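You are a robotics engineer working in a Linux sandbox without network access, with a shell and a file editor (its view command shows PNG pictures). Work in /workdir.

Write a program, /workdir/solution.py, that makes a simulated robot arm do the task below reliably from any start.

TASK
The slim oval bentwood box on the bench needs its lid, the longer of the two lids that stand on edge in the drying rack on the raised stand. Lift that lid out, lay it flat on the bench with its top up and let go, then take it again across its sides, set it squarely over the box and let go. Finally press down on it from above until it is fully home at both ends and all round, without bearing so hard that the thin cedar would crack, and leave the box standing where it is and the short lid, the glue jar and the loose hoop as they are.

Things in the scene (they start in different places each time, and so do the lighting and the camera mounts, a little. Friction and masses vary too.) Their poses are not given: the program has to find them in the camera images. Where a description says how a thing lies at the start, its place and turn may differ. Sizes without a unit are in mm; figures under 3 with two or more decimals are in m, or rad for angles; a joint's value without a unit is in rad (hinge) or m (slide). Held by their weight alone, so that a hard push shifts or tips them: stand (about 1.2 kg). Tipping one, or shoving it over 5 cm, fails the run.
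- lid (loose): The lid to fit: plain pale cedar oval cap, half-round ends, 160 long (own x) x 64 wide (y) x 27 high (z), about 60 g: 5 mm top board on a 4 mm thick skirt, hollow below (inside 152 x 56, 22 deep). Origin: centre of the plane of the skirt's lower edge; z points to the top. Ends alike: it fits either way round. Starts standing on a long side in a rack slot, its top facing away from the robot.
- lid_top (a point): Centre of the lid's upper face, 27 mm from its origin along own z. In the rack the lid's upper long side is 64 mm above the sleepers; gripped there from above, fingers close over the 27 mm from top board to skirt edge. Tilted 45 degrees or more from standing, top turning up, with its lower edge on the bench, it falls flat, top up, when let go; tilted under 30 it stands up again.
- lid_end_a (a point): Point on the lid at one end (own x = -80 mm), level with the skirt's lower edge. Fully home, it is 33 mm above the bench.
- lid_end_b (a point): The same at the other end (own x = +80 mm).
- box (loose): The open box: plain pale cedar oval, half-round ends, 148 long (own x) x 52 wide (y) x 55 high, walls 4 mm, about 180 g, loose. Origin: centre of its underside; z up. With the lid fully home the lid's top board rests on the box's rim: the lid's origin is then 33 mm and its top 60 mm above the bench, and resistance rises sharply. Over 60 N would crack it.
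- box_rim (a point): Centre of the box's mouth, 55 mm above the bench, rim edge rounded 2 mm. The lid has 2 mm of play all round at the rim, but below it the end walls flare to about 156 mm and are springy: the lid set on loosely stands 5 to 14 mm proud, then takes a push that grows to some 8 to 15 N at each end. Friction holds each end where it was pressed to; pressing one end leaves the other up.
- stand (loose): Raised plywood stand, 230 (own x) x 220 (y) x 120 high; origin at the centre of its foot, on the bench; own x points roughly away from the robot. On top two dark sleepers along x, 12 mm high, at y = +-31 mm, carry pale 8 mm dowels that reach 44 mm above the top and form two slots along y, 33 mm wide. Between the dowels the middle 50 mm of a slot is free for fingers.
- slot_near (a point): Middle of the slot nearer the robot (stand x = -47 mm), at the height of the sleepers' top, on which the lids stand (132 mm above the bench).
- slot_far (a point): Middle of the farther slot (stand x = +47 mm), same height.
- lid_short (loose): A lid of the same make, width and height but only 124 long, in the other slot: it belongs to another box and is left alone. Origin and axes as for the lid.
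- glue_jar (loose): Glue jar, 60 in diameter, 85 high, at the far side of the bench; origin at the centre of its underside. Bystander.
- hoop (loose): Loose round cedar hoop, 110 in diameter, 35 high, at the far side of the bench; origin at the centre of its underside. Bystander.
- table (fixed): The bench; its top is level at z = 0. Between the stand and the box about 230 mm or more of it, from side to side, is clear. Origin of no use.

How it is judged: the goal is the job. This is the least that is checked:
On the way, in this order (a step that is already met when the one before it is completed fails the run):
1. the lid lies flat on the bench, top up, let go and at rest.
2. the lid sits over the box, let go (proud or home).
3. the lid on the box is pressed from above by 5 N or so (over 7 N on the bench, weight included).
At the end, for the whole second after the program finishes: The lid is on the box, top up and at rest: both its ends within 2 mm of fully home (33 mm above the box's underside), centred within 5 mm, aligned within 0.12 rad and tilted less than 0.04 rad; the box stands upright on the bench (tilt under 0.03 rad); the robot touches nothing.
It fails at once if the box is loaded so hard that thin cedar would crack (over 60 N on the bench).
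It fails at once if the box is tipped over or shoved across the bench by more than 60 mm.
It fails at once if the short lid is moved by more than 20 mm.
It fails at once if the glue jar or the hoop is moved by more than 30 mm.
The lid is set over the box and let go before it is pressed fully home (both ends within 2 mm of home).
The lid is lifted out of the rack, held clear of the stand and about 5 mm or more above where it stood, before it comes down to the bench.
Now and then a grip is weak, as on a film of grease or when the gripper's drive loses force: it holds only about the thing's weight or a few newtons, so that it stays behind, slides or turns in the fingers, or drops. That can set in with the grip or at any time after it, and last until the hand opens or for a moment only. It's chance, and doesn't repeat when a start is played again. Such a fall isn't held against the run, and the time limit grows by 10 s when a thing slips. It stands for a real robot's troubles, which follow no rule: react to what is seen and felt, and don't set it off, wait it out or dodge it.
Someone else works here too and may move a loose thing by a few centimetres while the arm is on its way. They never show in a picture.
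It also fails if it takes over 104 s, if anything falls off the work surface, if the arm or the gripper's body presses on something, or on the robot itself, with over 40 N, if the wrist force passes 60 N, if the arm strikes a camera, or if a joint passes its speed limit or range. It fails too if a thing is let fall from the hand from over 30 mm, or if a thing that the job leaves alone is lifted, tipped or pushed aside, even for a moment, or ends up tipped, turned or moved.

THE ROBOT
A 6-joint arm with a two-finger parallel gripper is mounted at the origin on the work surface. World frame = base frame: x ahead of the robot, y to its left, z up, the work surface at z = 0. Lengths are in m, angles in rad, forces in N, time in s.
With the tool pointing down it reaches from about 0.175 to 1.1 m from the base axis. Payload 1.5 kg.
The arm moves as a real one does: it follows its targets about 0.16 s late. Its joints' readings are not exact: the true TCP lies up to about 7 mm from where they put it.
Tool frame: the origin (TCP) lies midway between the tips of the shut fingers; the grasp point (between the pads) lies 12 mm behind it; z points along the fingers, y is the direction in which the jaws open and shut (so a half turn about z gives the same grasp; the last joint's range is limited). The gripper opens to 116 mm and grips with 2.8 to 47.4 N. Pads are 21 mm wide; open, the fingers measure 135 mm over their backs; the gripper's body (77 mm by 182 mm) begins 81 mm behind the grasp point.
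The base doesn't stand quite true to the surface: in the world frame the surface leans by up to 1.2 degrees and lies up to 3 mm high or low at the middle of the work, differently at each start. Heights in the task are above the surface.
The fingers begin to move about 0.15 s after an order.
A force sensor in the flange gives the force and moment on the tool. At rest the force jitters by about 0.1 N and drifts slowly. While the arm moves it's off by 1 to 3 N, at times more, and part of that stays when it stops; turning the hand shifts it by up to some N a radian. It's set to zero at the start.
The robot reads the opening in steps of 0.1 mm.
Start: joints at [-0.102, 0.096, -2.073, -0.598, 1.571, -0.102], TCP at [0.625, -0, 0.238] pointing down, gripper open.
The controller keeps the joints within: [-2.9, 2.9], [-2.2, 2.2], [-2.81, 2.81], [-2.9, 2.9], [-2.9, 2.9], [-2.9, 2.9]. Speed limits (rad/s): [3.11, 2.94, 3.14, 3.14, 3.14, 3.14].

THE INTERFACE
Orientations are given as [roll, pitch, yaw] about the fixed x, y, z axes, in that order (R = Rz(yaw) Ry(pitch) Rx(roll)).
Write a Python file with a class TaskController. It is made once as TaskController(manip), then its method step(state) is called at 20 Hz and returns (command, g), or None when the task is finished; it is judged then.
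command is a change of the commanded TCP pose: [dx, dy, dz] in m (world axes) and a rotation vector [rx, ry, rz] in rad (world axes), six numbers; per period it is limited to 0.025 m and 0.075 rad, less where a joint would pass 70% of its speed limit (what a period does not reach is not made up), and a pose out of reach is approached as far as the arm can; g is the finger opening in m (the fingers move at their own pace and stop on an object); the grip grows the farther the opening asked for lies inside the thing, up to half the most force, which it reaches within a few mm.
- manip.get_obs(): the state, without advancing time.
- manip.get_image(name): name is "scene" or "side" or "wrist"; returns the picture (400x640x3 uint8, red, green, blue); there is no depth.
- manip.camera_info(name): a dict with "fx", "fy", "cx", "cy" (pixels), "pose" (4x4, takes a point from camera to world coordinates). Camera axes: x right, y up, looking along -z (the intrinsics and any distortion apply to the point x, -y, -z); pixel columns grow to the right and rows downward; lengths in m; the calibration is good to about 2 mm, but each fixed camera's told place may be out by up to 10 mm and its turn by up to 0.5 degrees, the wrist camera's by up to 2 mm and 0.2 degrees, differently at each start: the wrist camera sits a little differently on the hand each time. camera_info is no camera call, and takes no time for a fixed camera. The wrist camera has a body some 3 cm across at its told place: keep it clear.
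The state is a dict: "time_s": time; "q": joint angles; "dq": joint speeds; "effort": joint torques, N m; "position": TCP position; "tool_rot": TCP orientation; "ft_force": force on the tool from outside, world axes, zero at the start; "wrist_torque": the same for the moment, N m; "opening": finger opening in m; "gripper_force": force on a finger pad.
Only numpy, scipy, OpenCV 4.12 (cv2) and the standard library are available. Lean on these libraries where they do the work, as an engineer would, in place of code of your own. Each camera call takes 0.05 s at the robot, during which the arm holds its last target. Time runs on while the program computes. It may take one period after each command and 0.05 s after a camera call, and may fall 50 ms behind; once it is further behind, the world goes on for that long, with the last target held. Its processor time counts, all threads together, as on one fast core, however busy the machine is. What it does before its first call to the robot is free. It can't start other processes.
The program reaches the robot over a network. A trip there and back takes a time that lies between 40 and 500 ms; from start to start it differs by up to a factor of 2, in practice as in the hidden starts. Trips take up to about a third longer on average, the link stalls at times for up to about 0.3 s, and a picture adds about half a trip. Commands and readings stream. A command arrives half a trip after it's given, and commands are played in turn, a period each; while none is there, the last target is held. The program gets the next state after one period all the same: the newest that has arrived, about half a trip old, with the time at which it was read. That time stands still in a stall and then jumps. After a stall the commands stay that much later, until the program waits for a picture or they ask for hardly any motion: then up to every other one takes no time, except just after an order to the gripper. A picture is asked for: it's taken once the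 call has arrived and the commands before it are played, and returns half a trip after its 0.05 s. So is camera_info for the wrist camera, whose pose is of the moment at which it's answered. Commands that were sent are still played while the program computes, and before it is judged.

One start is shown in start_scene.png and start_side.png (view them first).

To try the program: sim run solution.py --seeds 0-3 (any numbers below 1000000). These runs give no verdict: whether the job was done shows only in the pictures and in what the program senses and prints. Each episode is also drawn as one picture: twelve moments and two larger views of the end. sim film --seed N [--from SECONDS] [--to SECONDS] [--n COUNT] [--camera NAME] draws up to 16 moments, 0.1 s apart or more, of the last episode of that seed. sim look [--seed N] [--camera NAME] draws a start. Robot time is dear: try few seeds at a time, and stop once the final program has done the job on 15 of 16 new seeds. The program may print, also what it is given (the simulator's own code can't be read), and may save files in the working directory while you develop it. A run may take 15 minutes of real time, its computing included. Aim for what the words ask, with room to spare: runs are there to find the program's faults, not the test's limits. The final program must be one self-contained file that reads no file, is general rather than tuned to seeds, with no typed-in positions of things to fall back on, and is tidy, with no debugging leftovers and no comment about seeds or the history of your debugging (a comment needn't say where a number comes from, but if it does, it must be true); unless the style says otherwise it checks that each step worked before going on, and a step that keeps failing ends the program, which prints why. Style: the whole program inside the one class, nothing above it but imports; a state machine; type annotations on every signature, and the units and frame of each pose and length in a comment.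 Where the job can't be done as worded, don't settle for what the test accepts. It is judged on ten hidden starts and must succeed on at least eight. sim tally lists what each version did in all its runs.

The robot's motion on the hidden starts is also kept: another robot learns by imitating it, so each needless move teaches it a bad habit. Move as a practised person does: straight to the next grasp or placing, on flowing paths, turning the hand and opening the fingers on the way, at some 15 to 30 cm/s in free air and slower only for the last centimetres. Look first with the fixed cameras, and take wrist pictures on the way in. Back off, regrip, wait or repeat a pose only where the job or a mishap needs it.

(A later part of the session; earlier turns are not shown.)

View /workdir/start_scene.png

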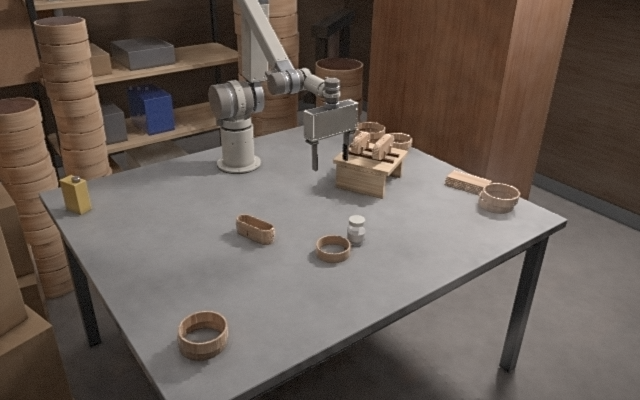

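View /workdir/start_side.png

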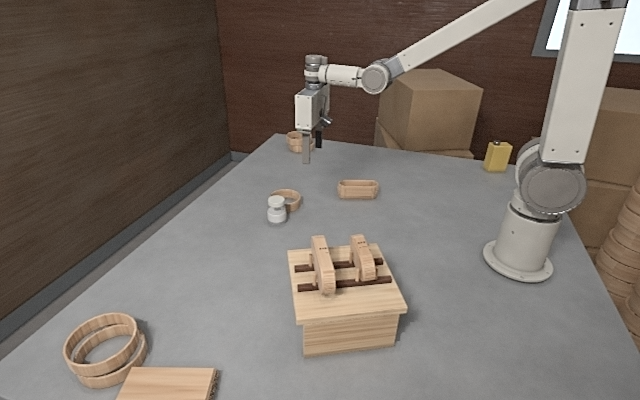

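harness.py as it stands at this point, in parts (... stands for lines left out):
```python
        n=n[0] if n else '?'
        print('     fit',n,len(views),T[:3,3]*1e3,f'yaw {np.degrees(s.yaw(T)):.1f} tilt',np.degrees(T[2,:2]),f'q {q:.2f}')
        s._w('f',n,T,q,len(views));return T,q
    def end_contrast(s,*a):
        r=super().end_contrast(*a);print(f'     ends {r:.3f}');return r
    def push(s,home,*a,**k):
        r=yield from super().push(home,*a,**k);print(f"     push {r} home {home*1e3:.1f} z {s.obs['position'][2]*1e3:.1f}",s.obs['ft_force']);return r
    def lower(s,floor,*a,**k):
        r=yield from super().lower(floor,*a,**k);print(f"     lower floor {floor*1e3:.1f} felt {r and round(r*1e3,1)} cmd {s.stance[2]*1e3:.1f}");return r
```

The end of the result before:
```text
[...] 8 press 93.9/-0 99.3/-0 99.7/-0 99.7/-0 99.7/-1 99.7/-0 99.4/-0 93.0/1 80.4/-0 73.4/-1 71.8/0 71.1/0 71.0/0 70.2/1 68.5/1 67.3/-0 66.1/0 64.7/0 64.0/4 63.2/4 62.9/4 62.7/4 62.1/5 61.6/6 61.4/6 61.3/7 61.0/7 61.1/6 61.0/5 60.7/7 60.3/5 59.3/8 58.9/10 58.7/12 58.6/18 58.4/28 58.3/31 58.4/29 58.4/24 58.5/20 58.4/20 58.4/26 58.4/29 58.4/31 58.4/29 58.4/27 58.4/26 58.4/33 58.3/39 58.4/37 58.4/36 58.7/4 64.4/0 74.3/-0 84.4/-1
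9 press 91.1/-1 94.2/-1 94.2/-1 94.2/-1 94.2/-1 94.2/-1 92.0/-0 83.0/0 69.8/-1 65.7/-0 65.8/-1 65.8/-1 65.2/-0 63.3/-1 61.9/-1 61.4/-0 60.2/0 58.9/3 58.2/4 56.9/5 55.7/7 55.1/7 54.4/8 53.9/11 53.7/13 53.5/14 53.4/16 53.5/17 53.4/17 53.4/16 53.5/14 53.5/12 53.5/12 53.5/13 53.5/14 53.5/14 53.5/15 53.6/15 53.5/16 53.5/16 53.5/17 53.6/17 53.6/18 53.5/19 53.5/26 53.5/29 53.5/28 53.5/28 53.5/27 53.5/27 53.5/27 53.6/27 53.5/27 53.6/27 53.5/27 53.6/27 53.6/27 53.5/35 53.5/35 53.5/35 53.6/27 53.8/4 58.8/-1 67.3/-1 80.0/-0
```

```bash
cd /workdir; cat > t4.py <<'E'
from lg import *
from scipy.optimize import least_squares
c=TC(None);D=[];o=[]
for s,z in((0,55.7),(3,54.8),(8,58.4),(9,53.5),(2,53.0)):
    L=load(s);r=[r for r in L if r[0]=='v' and r[5]=='set_on_box'][0];v=c.make_view(*r[1:4])
    B=[r for r in L if r[0]=='f' and r[1]=='box_shape'][1][2];F=[r for r in L if r[0]=='f' and r[1]=='lid_shape']
    c.hide(v,c.apply(F[1][2],c.lid_shape[0]))
    if s!=2: z=F[-1][2][2,3]*1e3+27
    else: z-=2
    D.append((v,B,z/1e3-.06,F[-1][2]))
    u=c.project(v,B[None,:3,3]+[0,0,.03])[0].astype(int);o.append(cv2.resize(np.pad(r[1],((150,150),(150,150),(0,0)))[u[1]+10:u[1]+290,u[0]+65:u[0]+235,::-1],None,fx=3,fy=3,interpolation=cv2.INTER_CUBIC))
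mont(o[:4],4,'a.png')
def shape(p):
    p=np.array(p)*1e-3
    return [np.vstack([c.oval(p[0],p[1],(.055,)),c.oval(p[0]+.0028,p[1]+.0028,(.0544,)),c.oval(p[0]+.004,p[1]+.004,(.053,)),c.oval(p[2],p[3],(p[4],)),c.oval(p[5],p[6],(0,))])]
def ev(sh,tilt=.006):
    for v,B,z,F in D:
        T,q=c.fit([v],sh,c.pose(B[:3,3],c.yaw(B)),(.01,.01,.008,tilt,tilt,.1),(6,3,3))
        P,N=c.outline(v,sh,T,200);e,ok=c.find_edges(v,c.project(v,c.apply(T,P)),N,3)
        rim=c.apply(T,np.array([0,0,.055]));d=c.apply(F,np.array([0,0,.022]))
        print('  dz %.1f'%((T[2,3]-z)*1e3),'rim-lid (own)',(rim-d)@T[:3,:3]*1e3,'tilt',np.degrees(T[2,:2]),'rms %.2f'%np.sqrt(np.mean(np.minimum(e[ok]**2,1.5))))
print('old');ev(c.box_shape)
p0=[144,48,156,52,35,148,52];print('round');ev(shape(p0));ev(shape(p0),1e-4)
E=[]
for v,B,z,F in D:
    P,N=c.outline(v,c.box_shape,B,150);u=c.project(v,c.apply(B,P));e,ok=c.find_edges(v,u,N,4);E.append((u+e[:,None]*N)[ok])
def res(x):
    sh=shape(x[:7])[0];R=[]
    for i,(v,B,z,F) in enumerate(D):
        a=x[7+3*i:10+3*i];T=c.pose(np.r_[B[:2,3]+a[:2]*1e-3,z],c.yaw(B)+a[2]*.01)
        u=c.project(v,c.apply(T,sh));h=u[cv2.convexHull(u.astype('f'),returnPoints=False)[:,0]];d=np.roll(h,-1,0)-h;n=d[:,::-1]*(1,-1)/np.linalg.norm(d,axis=1)[:,None]
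        R.append((E[i]@n.T-(h*n).sum(1)).max(1))
    return np.concatenate(R)
s=least_squares(res,np.r_[p0,np.ones(15)*.1],loss='soft_l1',f_scale=.4,diff_step=1e-3);print(s.x[:7],np.std(s.fun));ev(shape(s.x[:7]));ev(shape(s.x[:7]),1e-4)
trace(0,16.6,18.2,2)
E
python3 t4.py
```

View /workdir/a.png

```text
old
  dz -4.3 rim-lid (own) [-1.4 -2.4 -4.3] tilt [1.1 0.4] rms 0.30
  dz -4.0 rim-lid (own) [ 2.7  1.8 -4. ] tilt [0.1 0.1] rms 0.35
  dz -3.1 rim-lid (own) [-1.1 -1.3 -3.1] tilt [0.  1.6] rms 0.40
  dz -3.5 rim-lid (own) [-1.8 -2.6 -3.5] tilt [-0.4  0.4] rms 0.43
  dz -3.0 rim-lid (own) [ 1.2 -1.4 -7.8] tilt [-0.1 -0.2] rms 0.30
round
  dz -2.3 rim-lid (own) [-1.3 -2.4 -2.3] tilt [ 0.7 -0.2] rms 0.36
  dz -2.4 rim-lid (own) [ 2.7  2.2 -2.4] tilt [ 0.1 -0.9] rms 0.34
  dz -2.0 rim-lid (own) [-1.2 -0.7 -2. ] tilt [-0.   0.4] rms 0.44
  dz -1.9 rim-lid (own) [-1.6 -2.8 -1.8] tilt [-0.7  0.9] rms 0.46
  dz -1.2 rim-lid (own) [ 1.2 -1.5 -6. ] tilt [-0.2  0.6] rms 0.32
  dz -2.0 rim-lid (own) [-0.9 -2.7 -2. ] tilt [ 0. -0.] rms 0.37
  dz -1.8 rim-lid (own) [ 3.   1.4 -1.8] tilt [ 0. -0.] rms 0.41
  dz -2.5 rim-lid (own) [-1.3 -0.3 -2.5] tilt [-0.  0.] rms 0.45
  dz -1.7 rim-lid (own) [-2.2 -2.5 -1.7] tilt [-0.  0.] rms 0.53
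  dz -1.0 rim-lid (own) [ 1.  -0.9 -5.8] tilt [-0.  0.] rms 0.35
[143.   48.4 154.9  49.5  32.6 146.1  50.9] 0.5387509500698787
  dz -0.6 rim-lid (own) [-2.  -3.7 -0.5] tilt [ 0.9 -0. ] rms 0.33
  dz -0.4 rim-lid (own) [ 3.4  0.6 -0.4] tilt [ 0.3 -0.4] rms 0.36
  dz 0.1 rim-lid (own) [-0.4 -2.2  0.2] tilt [-0.   0.9] rms 0.39
  dz -0.3 rim-lid (own) [-2.5 -2.1 -0.3] tilt [0.3 1.9] rms 0.35
  dz 0.7 rim-lid (own) [ 0.5  0.1 -4.1] tilt [-0.   0.2] rms 0.30
  dz -0.3 rim-lid (own) [-1.5 -3.8 -0.3] tilt [0. 0.] rms 0.35
  dz 0.0 rim-lid (own) [3.7 0.2 0. ] tilt [ 0. -0.] rms 0.38
  dz -0.9 rim-lid (own) [-0.6 -1.3 -0.9] tilt [-0.  0.] rms 0.46
  dz 0.2 rim-lid (own) [-2.5 -1.4  0.3] tilt [-0.  0.] rms 0.45
  dz 0.8 rim-lid (own) [ 0.5  0.4 -4. ] tilt [-0.  0.] rms 0.31
16.60 set_on_b [ 588.1 -275.4   65.8] [ 4.6  5.2 17.5] F [ 2.  -1.1 -0.7] g 52 63.8 23.7 dq 0.130
16.70 set_on_b [ 588.1 -275.4   64. ] [ 2.3  0.9 13.9] F [ 1.6 -0.5 -0.9] g 52 63.8 23.7 dq 0.118
16.80 set_on_b [ 588.1 -275.4   63.8] [1.8 0.1 8.9] F [ 2.9 -0.8 -1. ] g 52 63.8 23.7 dq 0.109
16.90 set_on_b [ 588.1 -275.4   63.8] [1.5 0.3 4.1] F [ 3.5 -1.1 -0.7] g 52 63.8 23.7 dq 0.079
17.00 set_on_b [ 588.1 -275.4   63.8] [1.4 0.4 1.1] F [ 2.5 -1.5 -0.8] g 52 63.8 23.7 dq 0.038
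17.10 set_on_b [ 586.7 -275.8   62.8] [2.8 0.8 1.3] F [ 2.8 -0.6 -0.2] g 52 63.8 23.7 dq 0.018
17.19 set_on_b [ 586.7 -275.8   60.8] [3.  0.7 3.4] F [ 2.4 -0.8 -0.2] g 52 63.8 23.7 dq 0.003
17.30 set_on_b [ 586.7 -275.8   58.8] [3.  0.6 5.4] F [ 2.4 -0.9 -0.4] g 52 63.8 23.7 dq 0.032
17.40 set_on_b [ 586.7 -275.8   56.8] [2.3 0.1 7.1] F [ 2.1 -1.3 -0.4] g 52 63.8 23.7 dq 0.031
17.49 set_on_b [ 586.7 -275.8   54.8] [ 1.7 -0.1  7.7] F [ 2.3 -1.8 -1.2] g 52 63.8 23.7 dq 0.037
17.58 set_on_b [ 586.7 -275.8   52.8] [ 1.5 -0.1  7.7] F [ 2.  -1.  -1.6] g 52 63.8 23.7 dq 0.045
17.70 set_on_b [ 586.7 -275.8   52.8] [ 3.  -0.7  7. ] F [-1.6  1.6 17. ] g 95 63.8 23.7 dq 0.056
17.78 set_on_b [ 586.7 -275.8   52.8] [ 3.9 -1.1  6.6] F [-3.2  2.2 24.3] g 95 63.8 23.7 dq 0.059
17.89 set_on_b [ 586.7 -275.8   52.8] [ 4.9 -1.5  5.9] F [-3.5  3.  29.9] g 95 63.9 23.7 dq 0.039
18.00 set_on_b [ 586.7 -275.8   52.8] [ 4.  -1.1  3.7] F [ 2.9 -0.7  2.1] g 95 67.5 0.0 dq 0.039
18.09 check_se [ 586.7 -275.8   55. ] [ 3.1 -0.6 -0.7] F [ 2.4 -0.9  0.4] g 95 78.1 0.0 dq 0.025
18.20 check_se [ 586.9 -275.7   62.5] [ 2.1 -0.5 -9.2] F [ 2.5 -0.9 -0.6] g 95 91.3 0.0 dq 0.020
```

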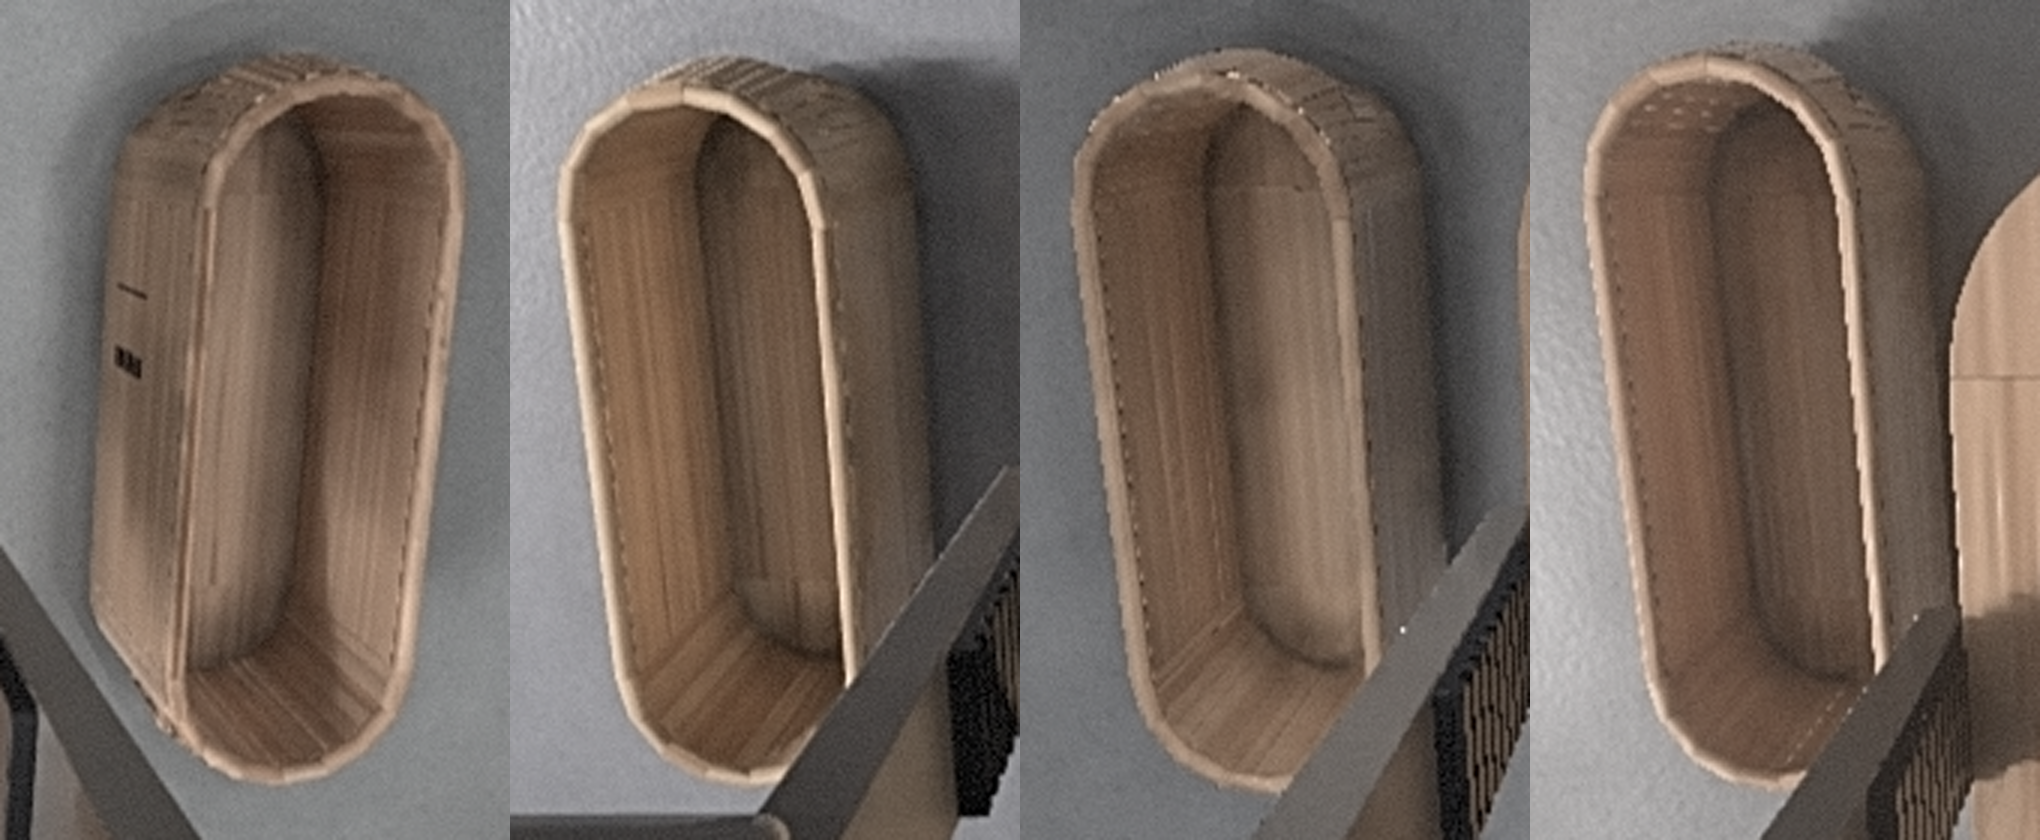

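```bash
cd /workdir; python3 - <<'E'
from ed import *
ed(("""    A *stance* is a TCP target [x, y, z, yaw, tilt]: the hand points down, is turned by yaw
    about world z, then tilted about its own x axis.
""","""    A *stance* is a TCP target [x, y, z, yaw, pitch, tilt]: the hand points down, is turned by
    yaw about world z, then pitched about its jaw axis, then tilted about its own x axis.
"""),
("        FIND_LID = auto()\n        TAKE_BY_SIDES","        TAKE_BY_SIDES"),
("        PRESS = auto()\n","        PRESS = auto()\n        CHECK_HOME = auto()\n        FIND_LID = auto()\n        TAKE_FROM_BENCH = auto()\n"),
("self.stance = np.zeros(5)  ","self.stance = np.zeros(6)  "),
("""np.array([*state["position"], state["tool_rot"][2], 0.0])""","""self.upright(state["position"], state["tool_rot"][2])"""),
("""        self.visits: Counter""","""        self.facing = 0.0                  # heading of the standing lid's top, rad
        self.press_at = 0.0                # where to press next, along the lid's own x, m
        self.touched_rim = False           # whether the last try at setting the lid on met the rim
        self.visits: Counter"""),
("""        self.box_shape = [np.vstack([self.oval(0.148, 0.052, (0.0, self.BOX_HEIGHT)),
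                                     self.oval(0.156, 0.052, (0.035,))])]
""","""        # Foot, flare and rounded rim; the faceted ends show a little shorter than they measure.
        self.box_shape = [np.vstack([self.oval(0.146, 0.051, (0.0,)), self.oval(0.155, 0.05, (0.033,)),
                                     self.oval(0.147, 0.0522, (0.053,)), self.oval(0.1458, 0.051, (0.0544,))])]
"""),
("""        self.lid_shape = [self.oval(self.LID_LENGTH, self.LID_WIDTH, (0.0, self.LID_HEIGHT))]
""","""        self.lid_shape = [self.oval(self.LID_LENGTH, self.LID_WIDTH, (0.0, self.LID_HEIGHT))]
        # The lid on a long side: origin under its middle, x along its length, its faces toward +-y.
        self.standing_shape = [self.lid_shape[0][:, [0, 2, 1]] + (0.0, -self.LID_HEIGHT / 2, self.LID_WIDTH / 2)]
"""),
("loose = (0.02, 0.02, 0.002, 1e-4, 1e-4, 0.2)","loose = (0.02, 0.02, 1e-4, 1e-4, 1e-4, 0.2)"),
("PRESS_FORCE = 34.0     # N","PRESS_FORCE = 31.0     # N, enough for both ends at once"),
("""        return float(self.stand[2, 3]) / 2""","""        return float(self.stand[2, 3]) / 3"""),
("""        return np.array([*place, self.nearest_yaw(self.yaw(self.lid), place), 0.0])""","""        return self.upright(place, self.nearest_yaw(self.yaw(self.lid), place))"""),
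("(self.YAW_RATE, self.TILT_RATE), axis=1))","self.TURN_RATES, axis=1))"),
("    YAW_RATE, TILT_RATE = 1.3, 0.7\n","    TURN_RATES = (1.3, 0.7, 0.7)  # yaw, pitch, tilt\n"),
("(np.pi + stance[4], 0.0, stance[3])","(np.pi + stance[5], stance[4], stance[3])"),
("        return stance + (0.0, 0.0, height, 0.0, 0.0)\n",'''        return stance + (0.0, 0.0, height, 0.0, 0.0, 0.0)

    @staticmethod
    def upright(place: np.ndarray, yaw: float) -> np.ndarray:
        """The stance with the TCP at place (m) and the hand straight down at yaw (rad)."""
        return np.array([*place, yaw, 0.0, 0.0])
'''),
("""        return self.fit([view], shape, rough, (0.01, 0.01, 0.008, 0.006, 0.006, 0.1), (14, 6, 3))
""",'''        return self.fit([view], shape, rough, (0.01, 0.01, 0.008, 0.002, 0.002, 0.1), (14, 6, 3))

    def fit_loose_lid(self, view: View, guess: np.ndarray) -> tuple[np.ndarray, float]:
        """Fits a lid that may have sunk or pitched from the guessed pose; returns its pose and the agreement."""
        best = guess, 0.0
        for drop, pitch in ((0.0, 0.0), (0.012, 0.0), (0.0, 0.25), (0.0, -0.25), (0.0, 0.55), (0.0, -0.55)):
            start = guess.copy()
            start[:3, :3] = guess[:3, :3] @ Rotation.from_euler("y", pitch).as_matrix()
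            start[2, 3] -= drop
            lid, quality = self.fit([view], self.lid_shape, start, (0.005, 0.005, 0.006, 0.02, 0.02, 0.03), (20, 8, 3))
            if quality > best[1]:
                best = lid, quality
            if quality > 0.75:
                break
        return best

    def hollow_contrast(self, view: View, face: np.ndarray) -> float:
        """Strength of the skirt's inner edge in the lid face that lies in the xy plane of the pose face."""
        rings = [self.oval(self.LID_LENGTH - 2 * inset, self.LID_WIDTH - 2 * inset, (0.0,))
                 for inset in (0.002, 0.003, 0.004, 0.005, 0.006, 0.007)]
        pixels = self.project(view, self.apply(face, np.array(rings)))
        light = np.log(self.sample(view.colour, pixels)[..., 1])
        seen = self.sample(view.free, pixels).min(axis=0) > 0.5
        return float(np.median(np.abs(light[2:] - light[:-2]).max(axis=0)[seen])) if seen.any() else 0.0
'''),
("""    ATTEMPTS = 5
""","""
    HOLLOW = 0.11          # edge strength (log brightness) above which a lid's face is its open side
    ATTEMPTS = 5
"""),
("""        for _ in range(30):
            error =""","""        for _ in range(20):
            error ="""),
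("""        yield from self.hold(4)
        image =""","""        yield from self.hold(5)
        image ="""),
)
between("    def take_from_rack(","    # -------------------------------------------------------------- planning",'''    def take_from_rack(self) -> Step:
        """Looks down on the rack and grips the longer lid from above."""
        self.opening = 0.116
        yield from self.move([(self.upright([*self.stand[:2, 3], self.OVERVIEW], self.rack_yaw()), self.FAST)])
        view = yield from self.wrist_view()
        stand, quality = self.locate(view, self.plate_shape, self.stand, 0.06, 0.15)
        if quality < 0.6:
            print("The stand does not show clearly under the hand.")
            return self.State.SURVEY
        self.stand = stand
        near, far = (self.end_contrast(view, side * self.SLOT_X) for side in (-1, 1))
        if max(near, far) < 1.6 * min(near, far):
            print("The long lid does not show in the rack.")
            return self.State.FIND_LID
        slot = self.SLOT_X if far > near else -self.SLOT_X
        self.facing = self.yaw(stand)
        if not (yield from self.grip_standing(self.apply(stand, np.array([slot, 0.0, self.SLEEPER_TOP])))):
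            return self.State.TAKE_FROM_RACK
        return self.State.LAY_FLAT

    def lay_flat(self) -> Step:
        """Carries the standing lid to the clear spot, tilts it onto its lower edge and lets it settle top up."""
        start, outward = self.stance.copy(), self.spot[:3, 0]
        side = np.sign(np.sin(start[3] - self.facing))
        sin, cos = np.sin(self.LAY_TILT), np.cos(self.LAY_TILT)
        width, half = self.LID_WIDTH - self.EDGE_DEPTH, self.LID_HEIGHT / 2
        height = width * cos + half * sin   # TCP above the lid's lower edge
        touch = self.spot[:3, 3] + outward * (half * cos - width * sin)
        touch[2] = self.bench_height() + height
        down = np.array([*touch, self.yaw(self.spot) + side * np.pi / 2, 0.0, -side * self.LAY_TILT])
        clear = self.raised(start, 0.08)    # the lid passes over the dowels and the short lid
        over = clear + np.array([0.65, 0.65, 0.0, 0.65, 0.0, 0.6]) * (down - clear)
        high = self.raised(down, min(0.15, clear[2] - down[2] - 0.03)) * (1.0, 1.0, 1.0, 1.0, 1.0, 0.87)
        held = yield from self.move(
            [(self.raised(start, 0.035), 0.12), (clear, self.FAST), (over, self.FAST), (high, self.FAST),
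             (self.raised(down, 0.035), 0.22), (self.raised(down, 0.006), self.NEAR)], self.holding)
        if not held:
            print("The lid slipped on the way to the bench.")
            return self.State.FIND_LID
        yield from self.hold(3)
        felt = yield from self.lower(down[2] - 0.012, 0.015, 2.5)
        yield from self.let_go(0.062)
        self.lid = self.pose(self.spot[:3, 3] - outward * self.LID_WIDTH / 2, down[3])
        self.lid[2, 3] = self.bench_height() if felt is None else felt - height
        back = self.stance.copy()
        back[:3] -= 0.035 * self.tool_pose(back)[:3, 2]
        yield from self.move([(back, self.NEAR), (self.above_lid(), self.FAST)], opening=(12, self.SIDE_OPENING))
        return self.State.TAKE_BY_SIDES

    def take_by_sides(self) -> Step:
        """Checks that the lid lies flat, top up, and grips it across its sides."""
        view = yield from self.wrist_view()
        lid, quality = self.locate(view, self.lid_shape, self.lid, 0.06, 0.5)
        if quality < 0.65 or self.hollow_contrast(view, self.top_face(lid)) > self.HOLLOW:
            print("The lid does not lie flat and top up where it was left.")
            return self.State.FIND_LID
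        self.lid = lid
        if not (yield from self.grip_flat()):
            return self.State.TAKE_BY_SIDES
        return self.State.SET_ON_BOX

    def set_on_box(self) -> Step:
        """Brings the lid beside the box, sights both in one picture, sets the lid on and lets go."""
        aside = self.box[:3, 1] * np.sign(self.box[:2, 1] @ (self.stance[:2] - self.box[:2, 3]))
        place = self.box[:3, 3] + self.BESIDE * aside
        place[2] = self.bench_height() + self.CARRY + self.SIDE_HEIGHT
        look = self.upright(place, self.nearest_yaw(self.yaw(self.box), place))
        lifted = self.raised(self.stance, max(look[2] - self.stance[2] - 0.02, 0.01))
        if not (yield from self.move([(lifted, 0.2), (look, self.FAST)], self.holding)):
            print("The lid slipped on the way to the box.")
            return self.State.FIND_LID
        view = yield from self.wrist_view()
        hand = self.read_pose()
        lid, quality = self.fit_loose_lid(view, self.pose(hand[:3, 3] - (0.0, 0.0, self.SIDE_HEIGHT), self.yaw(hand)))
        if not self.holding():
            print("The lid slipped beside the box.")
            return self.State.FIND_LID
        self.hide(view, self.apply(lid, self.lid_shape[0]))
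        self.box[2, 3] = self.bench_height()
        box, box_quality = self.locate(view, self.box_shape, self.box, 0.07, 0.5)
        if box_quality > 0.4:
            moved, self.box = np.linalg.norm(box[:2, 3] - self.box[:2, 3]), box
        if min(quality, box_quality) < 0.65 or self.seen_share(view, self.box_shape, box) < 0.6:
            print("The lid and the box do not both show clearly.")
            return self.State.SET_ON_BOX

        rim = self.stance_for(box @ self.pose([0.0, 0.0, self.BOX_HEIGHT]), lid, hand)
        if not (yield from self.move([(self.raised(rim, 0.026), 0.2), (self.raised(rim, 0.007), 0.07)], self.holding)):
            print("The lid slipped over the box.")
            return self.State.CHECK_SEAT
        firm, self.opening = self.opening, self.obs["opening"] - self.LIGHT_GRIP
        yield from self.settle()
        trim = rim[:3] + (0.0, 0.0, 0.007) - self.obs["position"]
        yield self.stance + (trim[0], trim[1], 0.0, 0.0, 0.0, 0.0)
        felt = yield from self.lower(rim[2] + trim[2] - 0.012, 0.018, 3.5)
        # A lid that only grazes the rim drops into place when let go, so one more sighting is enough.
        if felt is not None and felt > rim[2] - 0.003 and not (self.touched_rim and moved < 0.004):
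            print("The lid met the rim.")
            self.touched_rim, self.opening = True, firm
            yield from self.move([(self.raised(rim, 0.015), self.NEAR)])
            return self.State.SET_ON_BOX
        self.touched_rim = False
        yield from self.let_go(self.SIDE_OPENING)
        return self.State.CHECK_SEAT

    def check_seat(self) -> Step:
        """Checks that the lid, let go, sits over the box with its skirt below the rim at both ends."""
        self.opening = self.SIDE_OPENING
        self.lid = self.box @ self.pose([0.0, 0.0, self.HOME + 0.009])
        yield from self.move([(self.above_lid(), 0.15)])
        view = yield from self.wrist_view()
        lid, quality = self.fit_loose_lid(view, self.lid)
        if quality < 0.6:
            print("The lid does not show on the box.")
            return self.State.FIND_LID
        self.lid = lid
        if self.proud().max() < 0.019 and np.linalg.norm(lid[:2, 3] - self.box[:2, 3]) < 0.012:
            self.press_at = 0.0
            return self.State.PRESS
        print("The lid sits askew on the box.")
        if not (yield from self.grip_flat()):
            return self.State.CHECK_SEAT
        return self.State.SET_ON_BOX

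    def press(self) -> Step:
        """Presses on the lid's top with the shut fingers until it resists hard."""
        self.opening = 0.0
        top = self.apply(self.top_face(self.lid), np.array([self.press_at, 0.0, 0.0]))
        ready = self.upright(top + (0.0, 0.0, 0.004), self.stance[3])
        yield from self.move([(self.raised(ready, 0.012), self.NEAR), (ready, 0.035)])
        yield from self.settle()
        firm = yield from self.push(self.PRESS_FORCE if self.press_at == 0.0 else 0.8 * self.PRESS_FORCE)
        if not firm:
            raise self.Failure("the lid gives no firm resistance")
        self.lid[:3, :3] = self.box[:3, :3]
        self.lid[2, 3] = self.obs["position"][2] - self.LID_HEIGHT
        unbent = ready.copy()
        unbent[2] = self.obs["position"][2]
        yield from self.move([(unbent, 0.04), (self.above_lid(), 0.12)])
        return self.State.CHECK_HOME

    def check_home(self) -> Step:
        """Checks that both ends are down, and has an end that stands up pressed again."""
        view = yield from self.wrist_view()
        lid, quality = self.fit_loose_lid(view, self.lid)
        if quality < 0.6:
            return self.State.CHECK_SEAT
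        self.lid = lid
        proud = self.proud()
        if proud.mean() > 0.008:
            print("The lid has not gone down over the box.")
            return self.State.CHECK_SEAT
        # The bench may lean by 1.2 degrees, which is 3.4 mm over the lid's length.
        if np.ptp(proud) > 0.0045 and self.visits[self.State.PRESS] < 3:
            print("One end of the lid stands up.")
            self.press_at = 0.05 if proud[1] > proud[0] else -0.05
            return self.State.PRESS
        if np.ptp(proud) > 0.006:
            raise self.Failure("one end of the lid stays up")
        print("The lid is home.")
        return self.State.DONE

    def find_lid(self) -> Step:
        """Rises over the place where the lid was lost and finds how it has come to rest."""
        lost = self.obs["position"].copy()
        self.opening = 0.116
        risen = self.stance.copy()
        risen[2] = max(risen[2], self.OVERVIEW - 0.04)
        if np.abs(self.apply(np.linalg.inv(self.stand), lost)[:2]).max() < 0.1 and self.visits[self.State.FIND_LID] % 2:
            yield from self.move([(risen, 0.2)])
            return self.State.TAKE_FROM_RACK
        yield from self.move([(risen, self.FAST), (self.upright([*lost[:2], self.OVERVIEW], risen[3]), self.FAST)])
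        views = [(yield from self.wrist_view())]
        lost[2] = self.bench_height()
        found = self.spot_lid(views, self.grid(lost, (0.24, 0.24), 0.006), 4.0)
        if found is None:
            views = [self.fixed_view(name) for name in ("scene", "side")]
            found = self.spot_lid(views, self.grid(self.spot[:3, 3], (0.35, 0.55), 0.01), 2.0)
        if found is None:
            raise self.Failure("the lid does not show on the bench")
        self.lid, standing = found
        if standing:
            return self.State.TAKE_FROM_BENCH
        self.opening = self.SIDE_OPENING
        above = self.above_lid()
        yield from self.move([(self.raised(above, 0.15), self.FAST), (above, 0.2)])
        return self.State.TAKE_BY_SIDES

    def take_from_bench(self) -> Step:
        """Sees which way the lid, standing on the bench after a fall, faces and grips it from above."""
        aside = self.lid[:3, 1] * np.sign(self.lid[:2, 1] @ (self.stance[:2] - self.lid[:2, 3]))
        place = self.lid[:3, 3] + 0.1 * aside + (0.0, 0.0, 0.21)
        yield from self.move([(self.upright(place, self.nearest_yaw(self.yaw(self.lid), place)), self.FAST)])
        view = yield from self.wrist_view()
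        lid, quality = self.locate(view, self.standing_shape, self.lid, 0.04, 0.3)
        if quality < 0.65:
            return self.State.FIND_LID
        toward = np.sign(lid[:3, 1] @ aside)
        face = lid @ self.pose([0.0, toward * self.LID_HEIGHT / 2, self.LID_WIDTH / 2])
        hollow = self.hollow_contrast(view, face[:, [0, 2, 1, 3]]) > self.HOLLOW
        self.lid, self.facing = lid, self.yaw(lid) + (-toward if hollow else toward) * np.pi / 2
        if not (yield from self.grip_standing(lid[:3, 3])):
            return self.State.TAKE_FROM_BENCH
        return self.State.LAY_FLAT

    # ---------------------------------------------------------------- grasps

    def grip_standing(self, foot: np.ndarray) -> Motion:
        """Grips from above the lid that stands on the point foot (m); backs off and returns False if that fails."""
        place = foot + (0.0, 0.0, self.LID_WIDTH - self.EDGE_DEPTH)
        grasp = self.upright(place, self.nearest_yaw(self.facing + np.pi / 2, place))
        self.opening = self.EDGE_OPENING
        yield from self.move([(self.raised(grasp, 0.045), 0.2), (grasp, self.NEAR)])
        if (yield from self.grip(self.LID_HEIGHT)):
            return True
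        yield from self.let_go(self.EDGE_OPENING)
        yield from self.move([(self.raised(grasp, 0.05), 0.15)])
        return False

    def grip_flat(self) -> Motion:
        """Grips the lid, top up, across its sides; backs off and returns False if that fails."""
        place = self.apply(self.lid, np.array([0.0, 0.0, self.SIDE_HEIGHT]))
        grasp = self.upright(place, self.nearest_yaw(self.yaw(self.lid), place))
        yield from self.move([(self.raised(grasp, 0.035), 0.15), (grasp, self.NEAR)])
        if (yield from self.grip(self.LID_WIDTH)):
            return True
        yield from self.let_go(self.SIDE_OPENING)
        yield from self.move([(self.above_lid(), 0.15)])
        return False

''')
ed(("""    LAY_TILT = 0.89
""","""    OVERVIEW = 0.27        # TCP height from which the wrist camera sees the whole stand
    LAY_TILT = 0.89

    # Finger openings, m.
    EDGE_OPENING, SIDE_OPENING = 0.062, 0.1
    LIGHT_GRIP = 0.0012    # squeeze that lets the lid slide rather than bear on the rim
"""),
("""    def above_lid(""",'''    def stance_for(self, goal: np.ndarray, lid: np.ndarray, hand: np.ndarray) -> np.ndarray:
        """The stance that puts the lid, seen at pose lid with the tool at pose hand, at the pose goal."""
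        stance = self.stance.copy()
        stance[3] += (self.yaw(goal) - self.yaw(lid) + np.pi / 2) % np.pi - np.pi / 2
        pitch = np.arcsin(lid[2, 0])
        stance[4] = pitch if abs(pitch) > 0.04 else 0.0  # a lid that has turned in the fingers is levelled
        in_hand = self.apply(np.linalg.inv(hand), lid[:3, 3])
        stance[:3] = goal[:3, 3] - self.tool_pose(stance)[:3, :3] @ in_hand
        return stance

    def top_face(self, lid: np.ndarray) -> np.ndarray:
        """Pose of the middle of the lid's top face."""
        return lid @ self.pose([0.0, 0.0, self.LID_HEIGHT])

    def proud(self) -> np.ndarray:
        """Height of the lid's -x and +x ends above fully home, m."""
        ends = self.apply(self.lid, np.array([[-0.5, 0.0, 0.0], [0.5, 0.0, 0.0]]) * self.LID_LENGTH)
        return ends[:, 2] - self.box[2, 3] - self.HOME

    def above_lid('''),
("""             check: Optional[Callable[[], bool]] = None) -> Motion:""","""             check: Optional[Callable[[], bool]] = None, opening: Optional[tuple[int, float]] = None) -> Motion:"""),
("""        for stance in path[1:]:
""","""        for tick, stance in enumerate(path[1:]):
            if opening is not None and tick >= opening[0]:
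                self.opening = opening[1]
"""),
("def push(self, home: float, force: float)","def push(self, force: float)"),
('''Bears down with force (N) on something whose hard stop is expected at TCP height home (m)."""''','''Bears down until the load reaches force (N); returns whether it did."""'''),
("(force + 8.0 - load[2])","(force + 11.0 - load[2])"),("change = np.zeros(5)","change = np.zeros(6)"),
("""    def end_contrast(""",'''    def seen_share(self, view: View, shape: Shape, pose: np.ndarray) -> float:
        """Share of the shape's silhouette that lies in the picture and is not hidden."""
        points, _ = self.outline(view, shape, pose, 100)
        return float(self.sample(view.free, self.project(view, self.apply(pose, points))).mean())

    def spot_lid(self, views: Sequence[View], grid: np.ndarray, slack: float) -> Optional[tuple[np.ndarray, bool]]:
        """Looks for the fallen lid on the bench; returns its pose and whether it stands on a side."""
        taken = [(self.stand, 0.1), (self.box, 0.04), (self.hoop, 0.06)]
        results = []
        for shape in (self.lid_shape, self.standing_shape):
            rough, _ = self.search(views, shape, grid, np.radians(np.arange(0, 180, 10)), slack, taken)
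            results.append(self.fit(views, shape, rough, (0.01, 0.01, 0.002, 1e-3, 1e-3, 0.1), (3 * slack, 5, 3)))
        standing = results[1][1] > results[0][1]
        lid, quality = results[standing]
        return (lid, standing) if quality > 0.5 else None

    def end_contrast('''),
("visible += max(self.sample(view.free, pixels).sum(), 0.4 * len(points))","visible += max(self.sample(view.free, pixels).sum(), found.sum(), 0.4 * len(points))"),
)
ed(("""def push(s,home,*a,**k):
        r=yield from super().push(home,*a,**k);print(f"     push {r} home {home*1e3:.1f}""","""def hollow_contrast(s,*a):
        r=super().hollow_contrast(*a);print(f'     hollow {r:.3f}');return r
    def seen_share(s,*a):
        r=super().seen_share(*a);print(f'     seen {r:.2f}');return r
    def proud(s):
        r=super().proud();print('     proud',r*1e3);return r
    def push(s,*a,**k):
        r=yield from super().push(*a,**k);print(f"     push {r} home {s.box[2,3]*1e3+60:.1f}"""),f='harness.py')
E
cat > two.py <<'E'

_B2=TaskController
class TaskController(_B2):
    def set_on_box(s):
        aside=s.box[:3,1]*np.sign(s.box[:2,1]@(s.stance[:2]-s.box[:2,3]))
        yield from s.move([(s.raised(s.stance,.1),.2)])
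        for d in(.105,-.105,.105):
            p=s.box[:3,3]+d*aside;p[2]=s.bench_height()+.113
            yield from s.move([(s.upright(p,s.nearest_yaw(s.yaw(s.box),p)),.26)])
            v=yield from s.wrist_view();h=s.read_pose()
            lid,q=s.fit_loose_lid(v,s.pose(h[:3,3]-(0,0,.008),s.yaw(h)));s.hide(v,s.apply(lid,s.lid_shape[0]))
            b,q=s.locate(v,s.box_shape,s.box,.07,.5);r=s.stance_for(b@s.pose([0,0,.055]),lid,h)
            print('  TARGET along, toward first view, z',np.array([r[:3]@s.box[:3,0],r[:3]@aside,r[2]])*1e3,round(np.degrees(r[3]),2))
        return (yield from super().set_on_box())
E
./dev.sh two.py 0 3 | grep -v 'fit [sp]'; python3 -c "
from lg import *
L=[r for r in load(0) if r[0]=='s' and r[4]=='set_on_box'];t=L[-1][1]['time_s'];trace(0,t-2.4,t+.1,2)
for s in 0,3: curve(s,'press',3)"
```

```text
seed 0: ran (35.51 s, 0.22 s of it while the program computed)
  peaks (forces smoothed over 0.04 s; joint_speed as a share of its limit): {'wrist_N': 38.79, 'joint_speed': 0.6}
    [0.0] survey
         fit box_shape 2 [ 592.3 -262.6   -5.6] yaw 158.6 tilt [ 0. -0.] q 0.73
    [0.0] take_from_rack
         ends 0.347
         ends 0.044
    [4.8] lay_flat
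         lower floor 25.1 felt 38.7 cmd 31.9
    [11.1] take_by_sides
         fit lid_shape 1 [497.   -0.    1.1] yaw -97.2 tilt [-0. -0.] q 1.00
         hollow 0.050
    [13.3] set_on_box
         fit lid_shape 1 [ 631.  -163.7  103.5] yaw -21.2 tilt [-0.5 -0.2] q 0.94
         fit box_shape 1 [ 589.1 -273.6   -3. ] yaw 159.4 tilt [ 0. -0.] q 1.00
      TARGET along, toward first view, z [-648.7  -40.2   60.5] -20.7
         fit lid_shape 1 [ 554.8 -359.8  103.3] yaw -21.3 tilt [-0.6 -0.2] q 1.00
         fit box_shape 1 [ 592.3 -272.3   -2.8] yaw 159.0 tilt [ 0.3 -0.7] q 1.00
      TARGET along, toward first view, z [-651.4  -38.5   60.8] -21.09
         fit lid_shape 1 [ 630.6 -165.3  103.3] yaw -21.4 tilt [-0.7 -0.3] q 1.00
         fit box_shape 1 [ 590.6 -271.6   -2.6] yaw 159.3 tilt [0. 0.] q 1.00
      TARGET along, toward first view, z [-649.3  -37.8   61. ] -20.68
         fit lid_shape 1 [ 631.6 -164.6  103.6] yaw -21.3 tilt [-0.6 -0.2] q 1.00
         fit box_shape 1 [ 590.3 -271.5   -1.9] yaw 159.4 tilt [0. 0.] q 1.00
         seen 0.87
         lower floor 49.6 felt None cmd 49.6
    [23.8] check_seat
         fit lid_shape 1 [ 590.1 -271.6   35.2] yaw 159.2 tilt [ 0.  -0.2] q 1.00
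         proud [4.1 4.1]
    [25.1] press
         push True home 58.1 z 55.7 [ 2.9 -1.9 33.6]
    [33.6] check_home
         fit lid_shape 1 [ 588.1 -270.5   28.6] yaw 159.5 tilt [ 0.7 -0.1] q 0.99
         proud [-3.4 -1.5]
    The lid is home.
seed 0 drawn, picture: /workdir/pics/film_31_0.png
seed 3: ran (35.38 s, 0.26 s of it while the program computed)
  peaks (forces smoothed over 0.04 s; joint_speed as a share of its limit): {'wrist_N': 33.14, 'joint_speed': 0.49}
    [0.0] survey
         fit box_shape 2 [553. 301.  -7.] yaw -2.3 tilt [0. 0.] q 0.94
    [0.0] take_from_rack
         ends 0.458
         ends 0.056
    [5.1] lay_flat
         lower floor 20.8 felt 32.8 cmd 26.8
    [11.6] take_by_sides
         fit lid_shape 1 [505.2  96.5  -5.2] yaw 95.4 tilt [-0. -0.] q 1.00
         hollow 0.047
    [13.9] set_on_box
         fit lid_shape 1 [549.4 196.   99.6] yaw -2.3 tilt [-0.1  0. ] q 0.99
         fit box_shape 1 [544.8 305.5  -5.6] yaw -3.1 tilt [ 0.6 -0. ] q 0.99
      TARGET along, toward first view, z [ 531.7 -326.2   58.8] -3.13
         fit lid_shape 1 [557.5 405.9  99. ] yaw -2.3 tilt [-0.4 -0.2] q 0.99
         fit box_shape 1 [544.5 304.9  -3.2] yaw -2.7 tilt [0.8 0. ] q 1.00
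      TARGET along, toward first view, z [ 531.4 -325.8   61.3] -2.67
         fit lid_shape 1 [549.  197.6  98.9] yaw -2.2 tilt [-0.1 -0.1] q 0.99
         fit box_shape 1 [545.2 304.   -3.4] yaw -2.6 tilt [0.9 0. ] q 1.00
      TARGET along, toward first view, z [ 531.9 -324.7   61. ] -2.73
         fit lid_shape 1 [549.7 196.9 100.5] yaw -2.2 tilt [-0.   0.1] q 0.99
         fit box_shape 1 [545.1 303.9  -4.1] yaw -2.6 tilt [ 0.7 -0. ] q 0.99
         seen 0.75
         lower floor 47.1 felt None cmd 47.1
    [24.8] check_seat
         fit lid_shape 1 [545.5 304.6  35.6] yaw -2.6 tilt [ 0.3 -0.1] q 1.00
         proud [6.3 7.1]
    [26.1] press
         push True home 55.9 z 54.7 [-2.6 -6.  30.3]
    [33.4] check_home
         fit lid_shape 1 [544.4 302.9  27.9] yaw -2.7 tilt [0.8 0. ] q 0.99
         proud [-2.1  0.1]
    The lid is home.
seed 3 drawn, picture: /workdir/pics/film_32_3.png
21.35 set_on_b [ 591.3 -269.7   82.7] [19.4 45.6 17. ] F [ 2.6 -1.2 -0.3] g 52 63.8 23.7 dq 0.315
21.46 set_on_b [ 590.6 -271.7   76.2] [12.6 28.  18.6] F [ 1.9 -0.4 -1.3] g 52 63.8 23.7 dq 0.288
21.55 set_on_b [ 590.6 -271.7   71.3] [ 7.3 14.  19.2] F [ 1.7 -0.3 -0.7] g 52 63.8 23.7 dq 0.216
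21.65 set_on_b [ 590.6 -271.7   69. ] [ 3.6  4.2 16. ] F [ 2.2 -0.1 -0.7] g 52 63.8 23.7 dq 0.127
21.76 set_on_b [ 590.6 -271.7   68.6] [1.7 0.4 9.3] F [ 2.9  0.1 -0.2] g 52 63.8 23.7 dq 0.120
21.85 set_on_b [ 590.6 -271.7   68.6] [0.8 0.4 3.9] F [ 3.3 -0.8 -0.2] g 63 63.8 23.7 dq 0.088
21.96 set_on_b [ 590.6 -271.7   68.6] [0.7 0.5 0.6] F [ 2.5 -0.2 -1. ] g 63 63.8 23.7 dq 0.041
22.06 set_on_b [ 589.6 -272.1   68.6] [1.8 0.8 0. ] F [ 2.1 -0.5 -0.5] g 63 63.8 23.7 dq 0.015
22.14 set_on_b [ 589.6 -272.1   66.8] [2.  0.7 1.9] F [ 2.3 -0.5 -0.6] g 63 63.8 23.7 dq 0.006
22.15 set_on_b [ 589.6 -272.1   65.9] [2.  0.7 2.8] F [ 1.9 -0.4 -0.8] g 63 63.8 23.7 dq 0.004
22.36 set_on_b [ 589.6 -272.1   65. ] [2.  0.4 3.8] F [ 2.1 -0.1 -0.4] g 63 63.8 23.7 dq 0.011
22.46 set_on_b [ 589.6 -272.1   63.2] [1.3 0.1 5.2] F [ 2.5 -0.1 -0.8] g 63 63.8 23.7 dq 0.009
22.56 set_on_b [ 589.6 -272.1   61.4] [ 0.9 -0.   6.8] F [ 2.7 -0.9 -0.8] g 63 63.8 23.7 dq 0.036
22.66 set_on_b [ 589.6 -272.1   59.6] [ 1.2 -0.2  7.9] F [ 2.3 -0.9 -0.8] g 63 63.8 23.7 dq 0.026
22.76 set_on_b [ 589.6 -272.1   57.8] [ 1.1 -0.2  8.2] F [ 2.2 -0.5 -0.6] g 63 63.8 23.7 dq 0.033
22.86 set_on_b [ 589.6 -272.1   56. ] [ 1.1 -0.3  8.3] F [ 2.9 -0.  -0.8] g 63 63.8 23.7 dq 0.035
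22.96 set_on_b [ 589.6 -272.1   54.2] [ 1.2 -0.3  8.3] F [ 2.1 -0.5 -0.8] g 63 63.8 23.7 dq 0.038
23.05 set_on_b [ 589.6 -272.1   52.4] [ 1.2 -0.3  8.5] F [ 1.9 -1.5  0. ] g 63 63.8 23.7 dq 0.037
23.15 set_on_b [ 589.6 -272.1   50.6] [ 1.1 -0.2  8.4] F [ 2.6 -0.8 -1.1] g 63 63.8 23.7 dq 0.037
23.26 set_on_b [ 589.6 -272.1   49.6] [0.6 0.1 7.1] F [ 1.9 -0.4 -0.5] g 63 63.8 23.7 dq 0.039
23.36 set_on_b [ 589.6 -272.1   49.6] [0.7 0.  5.3] F [ 2.5 -0.6 -0.7] g 100 63.8 23.7 dq 0.040
23.46 set_on_b [ 589.6 -272.1   49.6] [0.7 0.  3.6] F [ 2.4 -0.5 -0.1] g 100 63.8 23.7 dq 0.040
23.56 set_on_b [ 589.6 -272.1   49.6] [ 0.8 -0.   1.8] F [ 3.  -0.8 -0.6] g 100 63.8 23.7 dq 0.038
23.66 set_on_b [ 589.6 -272.1   49.6] [0.7 0.  0.3] F [ 2.1 -1.5 -1. ] g 100 63.8 23.7 dq 0.022
23.76 check_se [ 589.6 -272.1   50.2] [ 0.8 -0.1 -0.7] F [ 2.3 -1.4  0.1] g 100 72.0 0.0 dq 0.006
0 press 87.5/-0 101.7/-1 101.7/-1 100.2/0 92.5/0 81.1/-0 74.3/1 69.2/0 66.7/-1 66.6/-1 66.1/-0 64.5/-0 63.5/-0 63.4/-0 62.3/2 62.0/2 61.4/3 60.9/4 59.9/4 58.9/6 58.4/6 57.5/7 56.8/8 56.8/8 56.1/9 56.1/10 55.8/11 55.8/13 55.8/14 55.8/17 55.8/18 55.7/17 55.8/16 55.8/18 55.8/18 55.8/18 55.8/19 55.8/19 55.8/20 55.8/21 55.8/21 55.8/22 55.8/22 55.8/29 55.8/28 55.8/28 55.8/28 55.8/26 55.8/26 55.8/26 55.7/34 55.7/35 55.7/36 55.7/36 55.7/40 55.9/13 60.1/-1
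3 press 99.7/-1 100.4/-1 100.4/-1 99.5/-0 91.2/-1 81.2/-0 74.4/-1 71.1/-1 68.9/-1 68.0/-1 67.8/-1 66.9/-1 65.4/-0 64.5/-0 63.7/-1 62.4/-1 61.4/1 60.6/2 59.4/3 58.7/3 58.6/3 58.1/4 57.5/5 57.3/6 57.0/6 56.9/6 56.8/6 56.9/7 56.9/5 56.5/4 55.1/7 54.9/9 54.8/10 54.8/19 54.8/22 54.8/21 54.8/18 54.8/17 54.8/24 54.7/22 54.8/20 54.7/28 54.7/31 54.7/29 54.8/28 54.7/29 54.8/20 55.2/-2 66.5/-1
```

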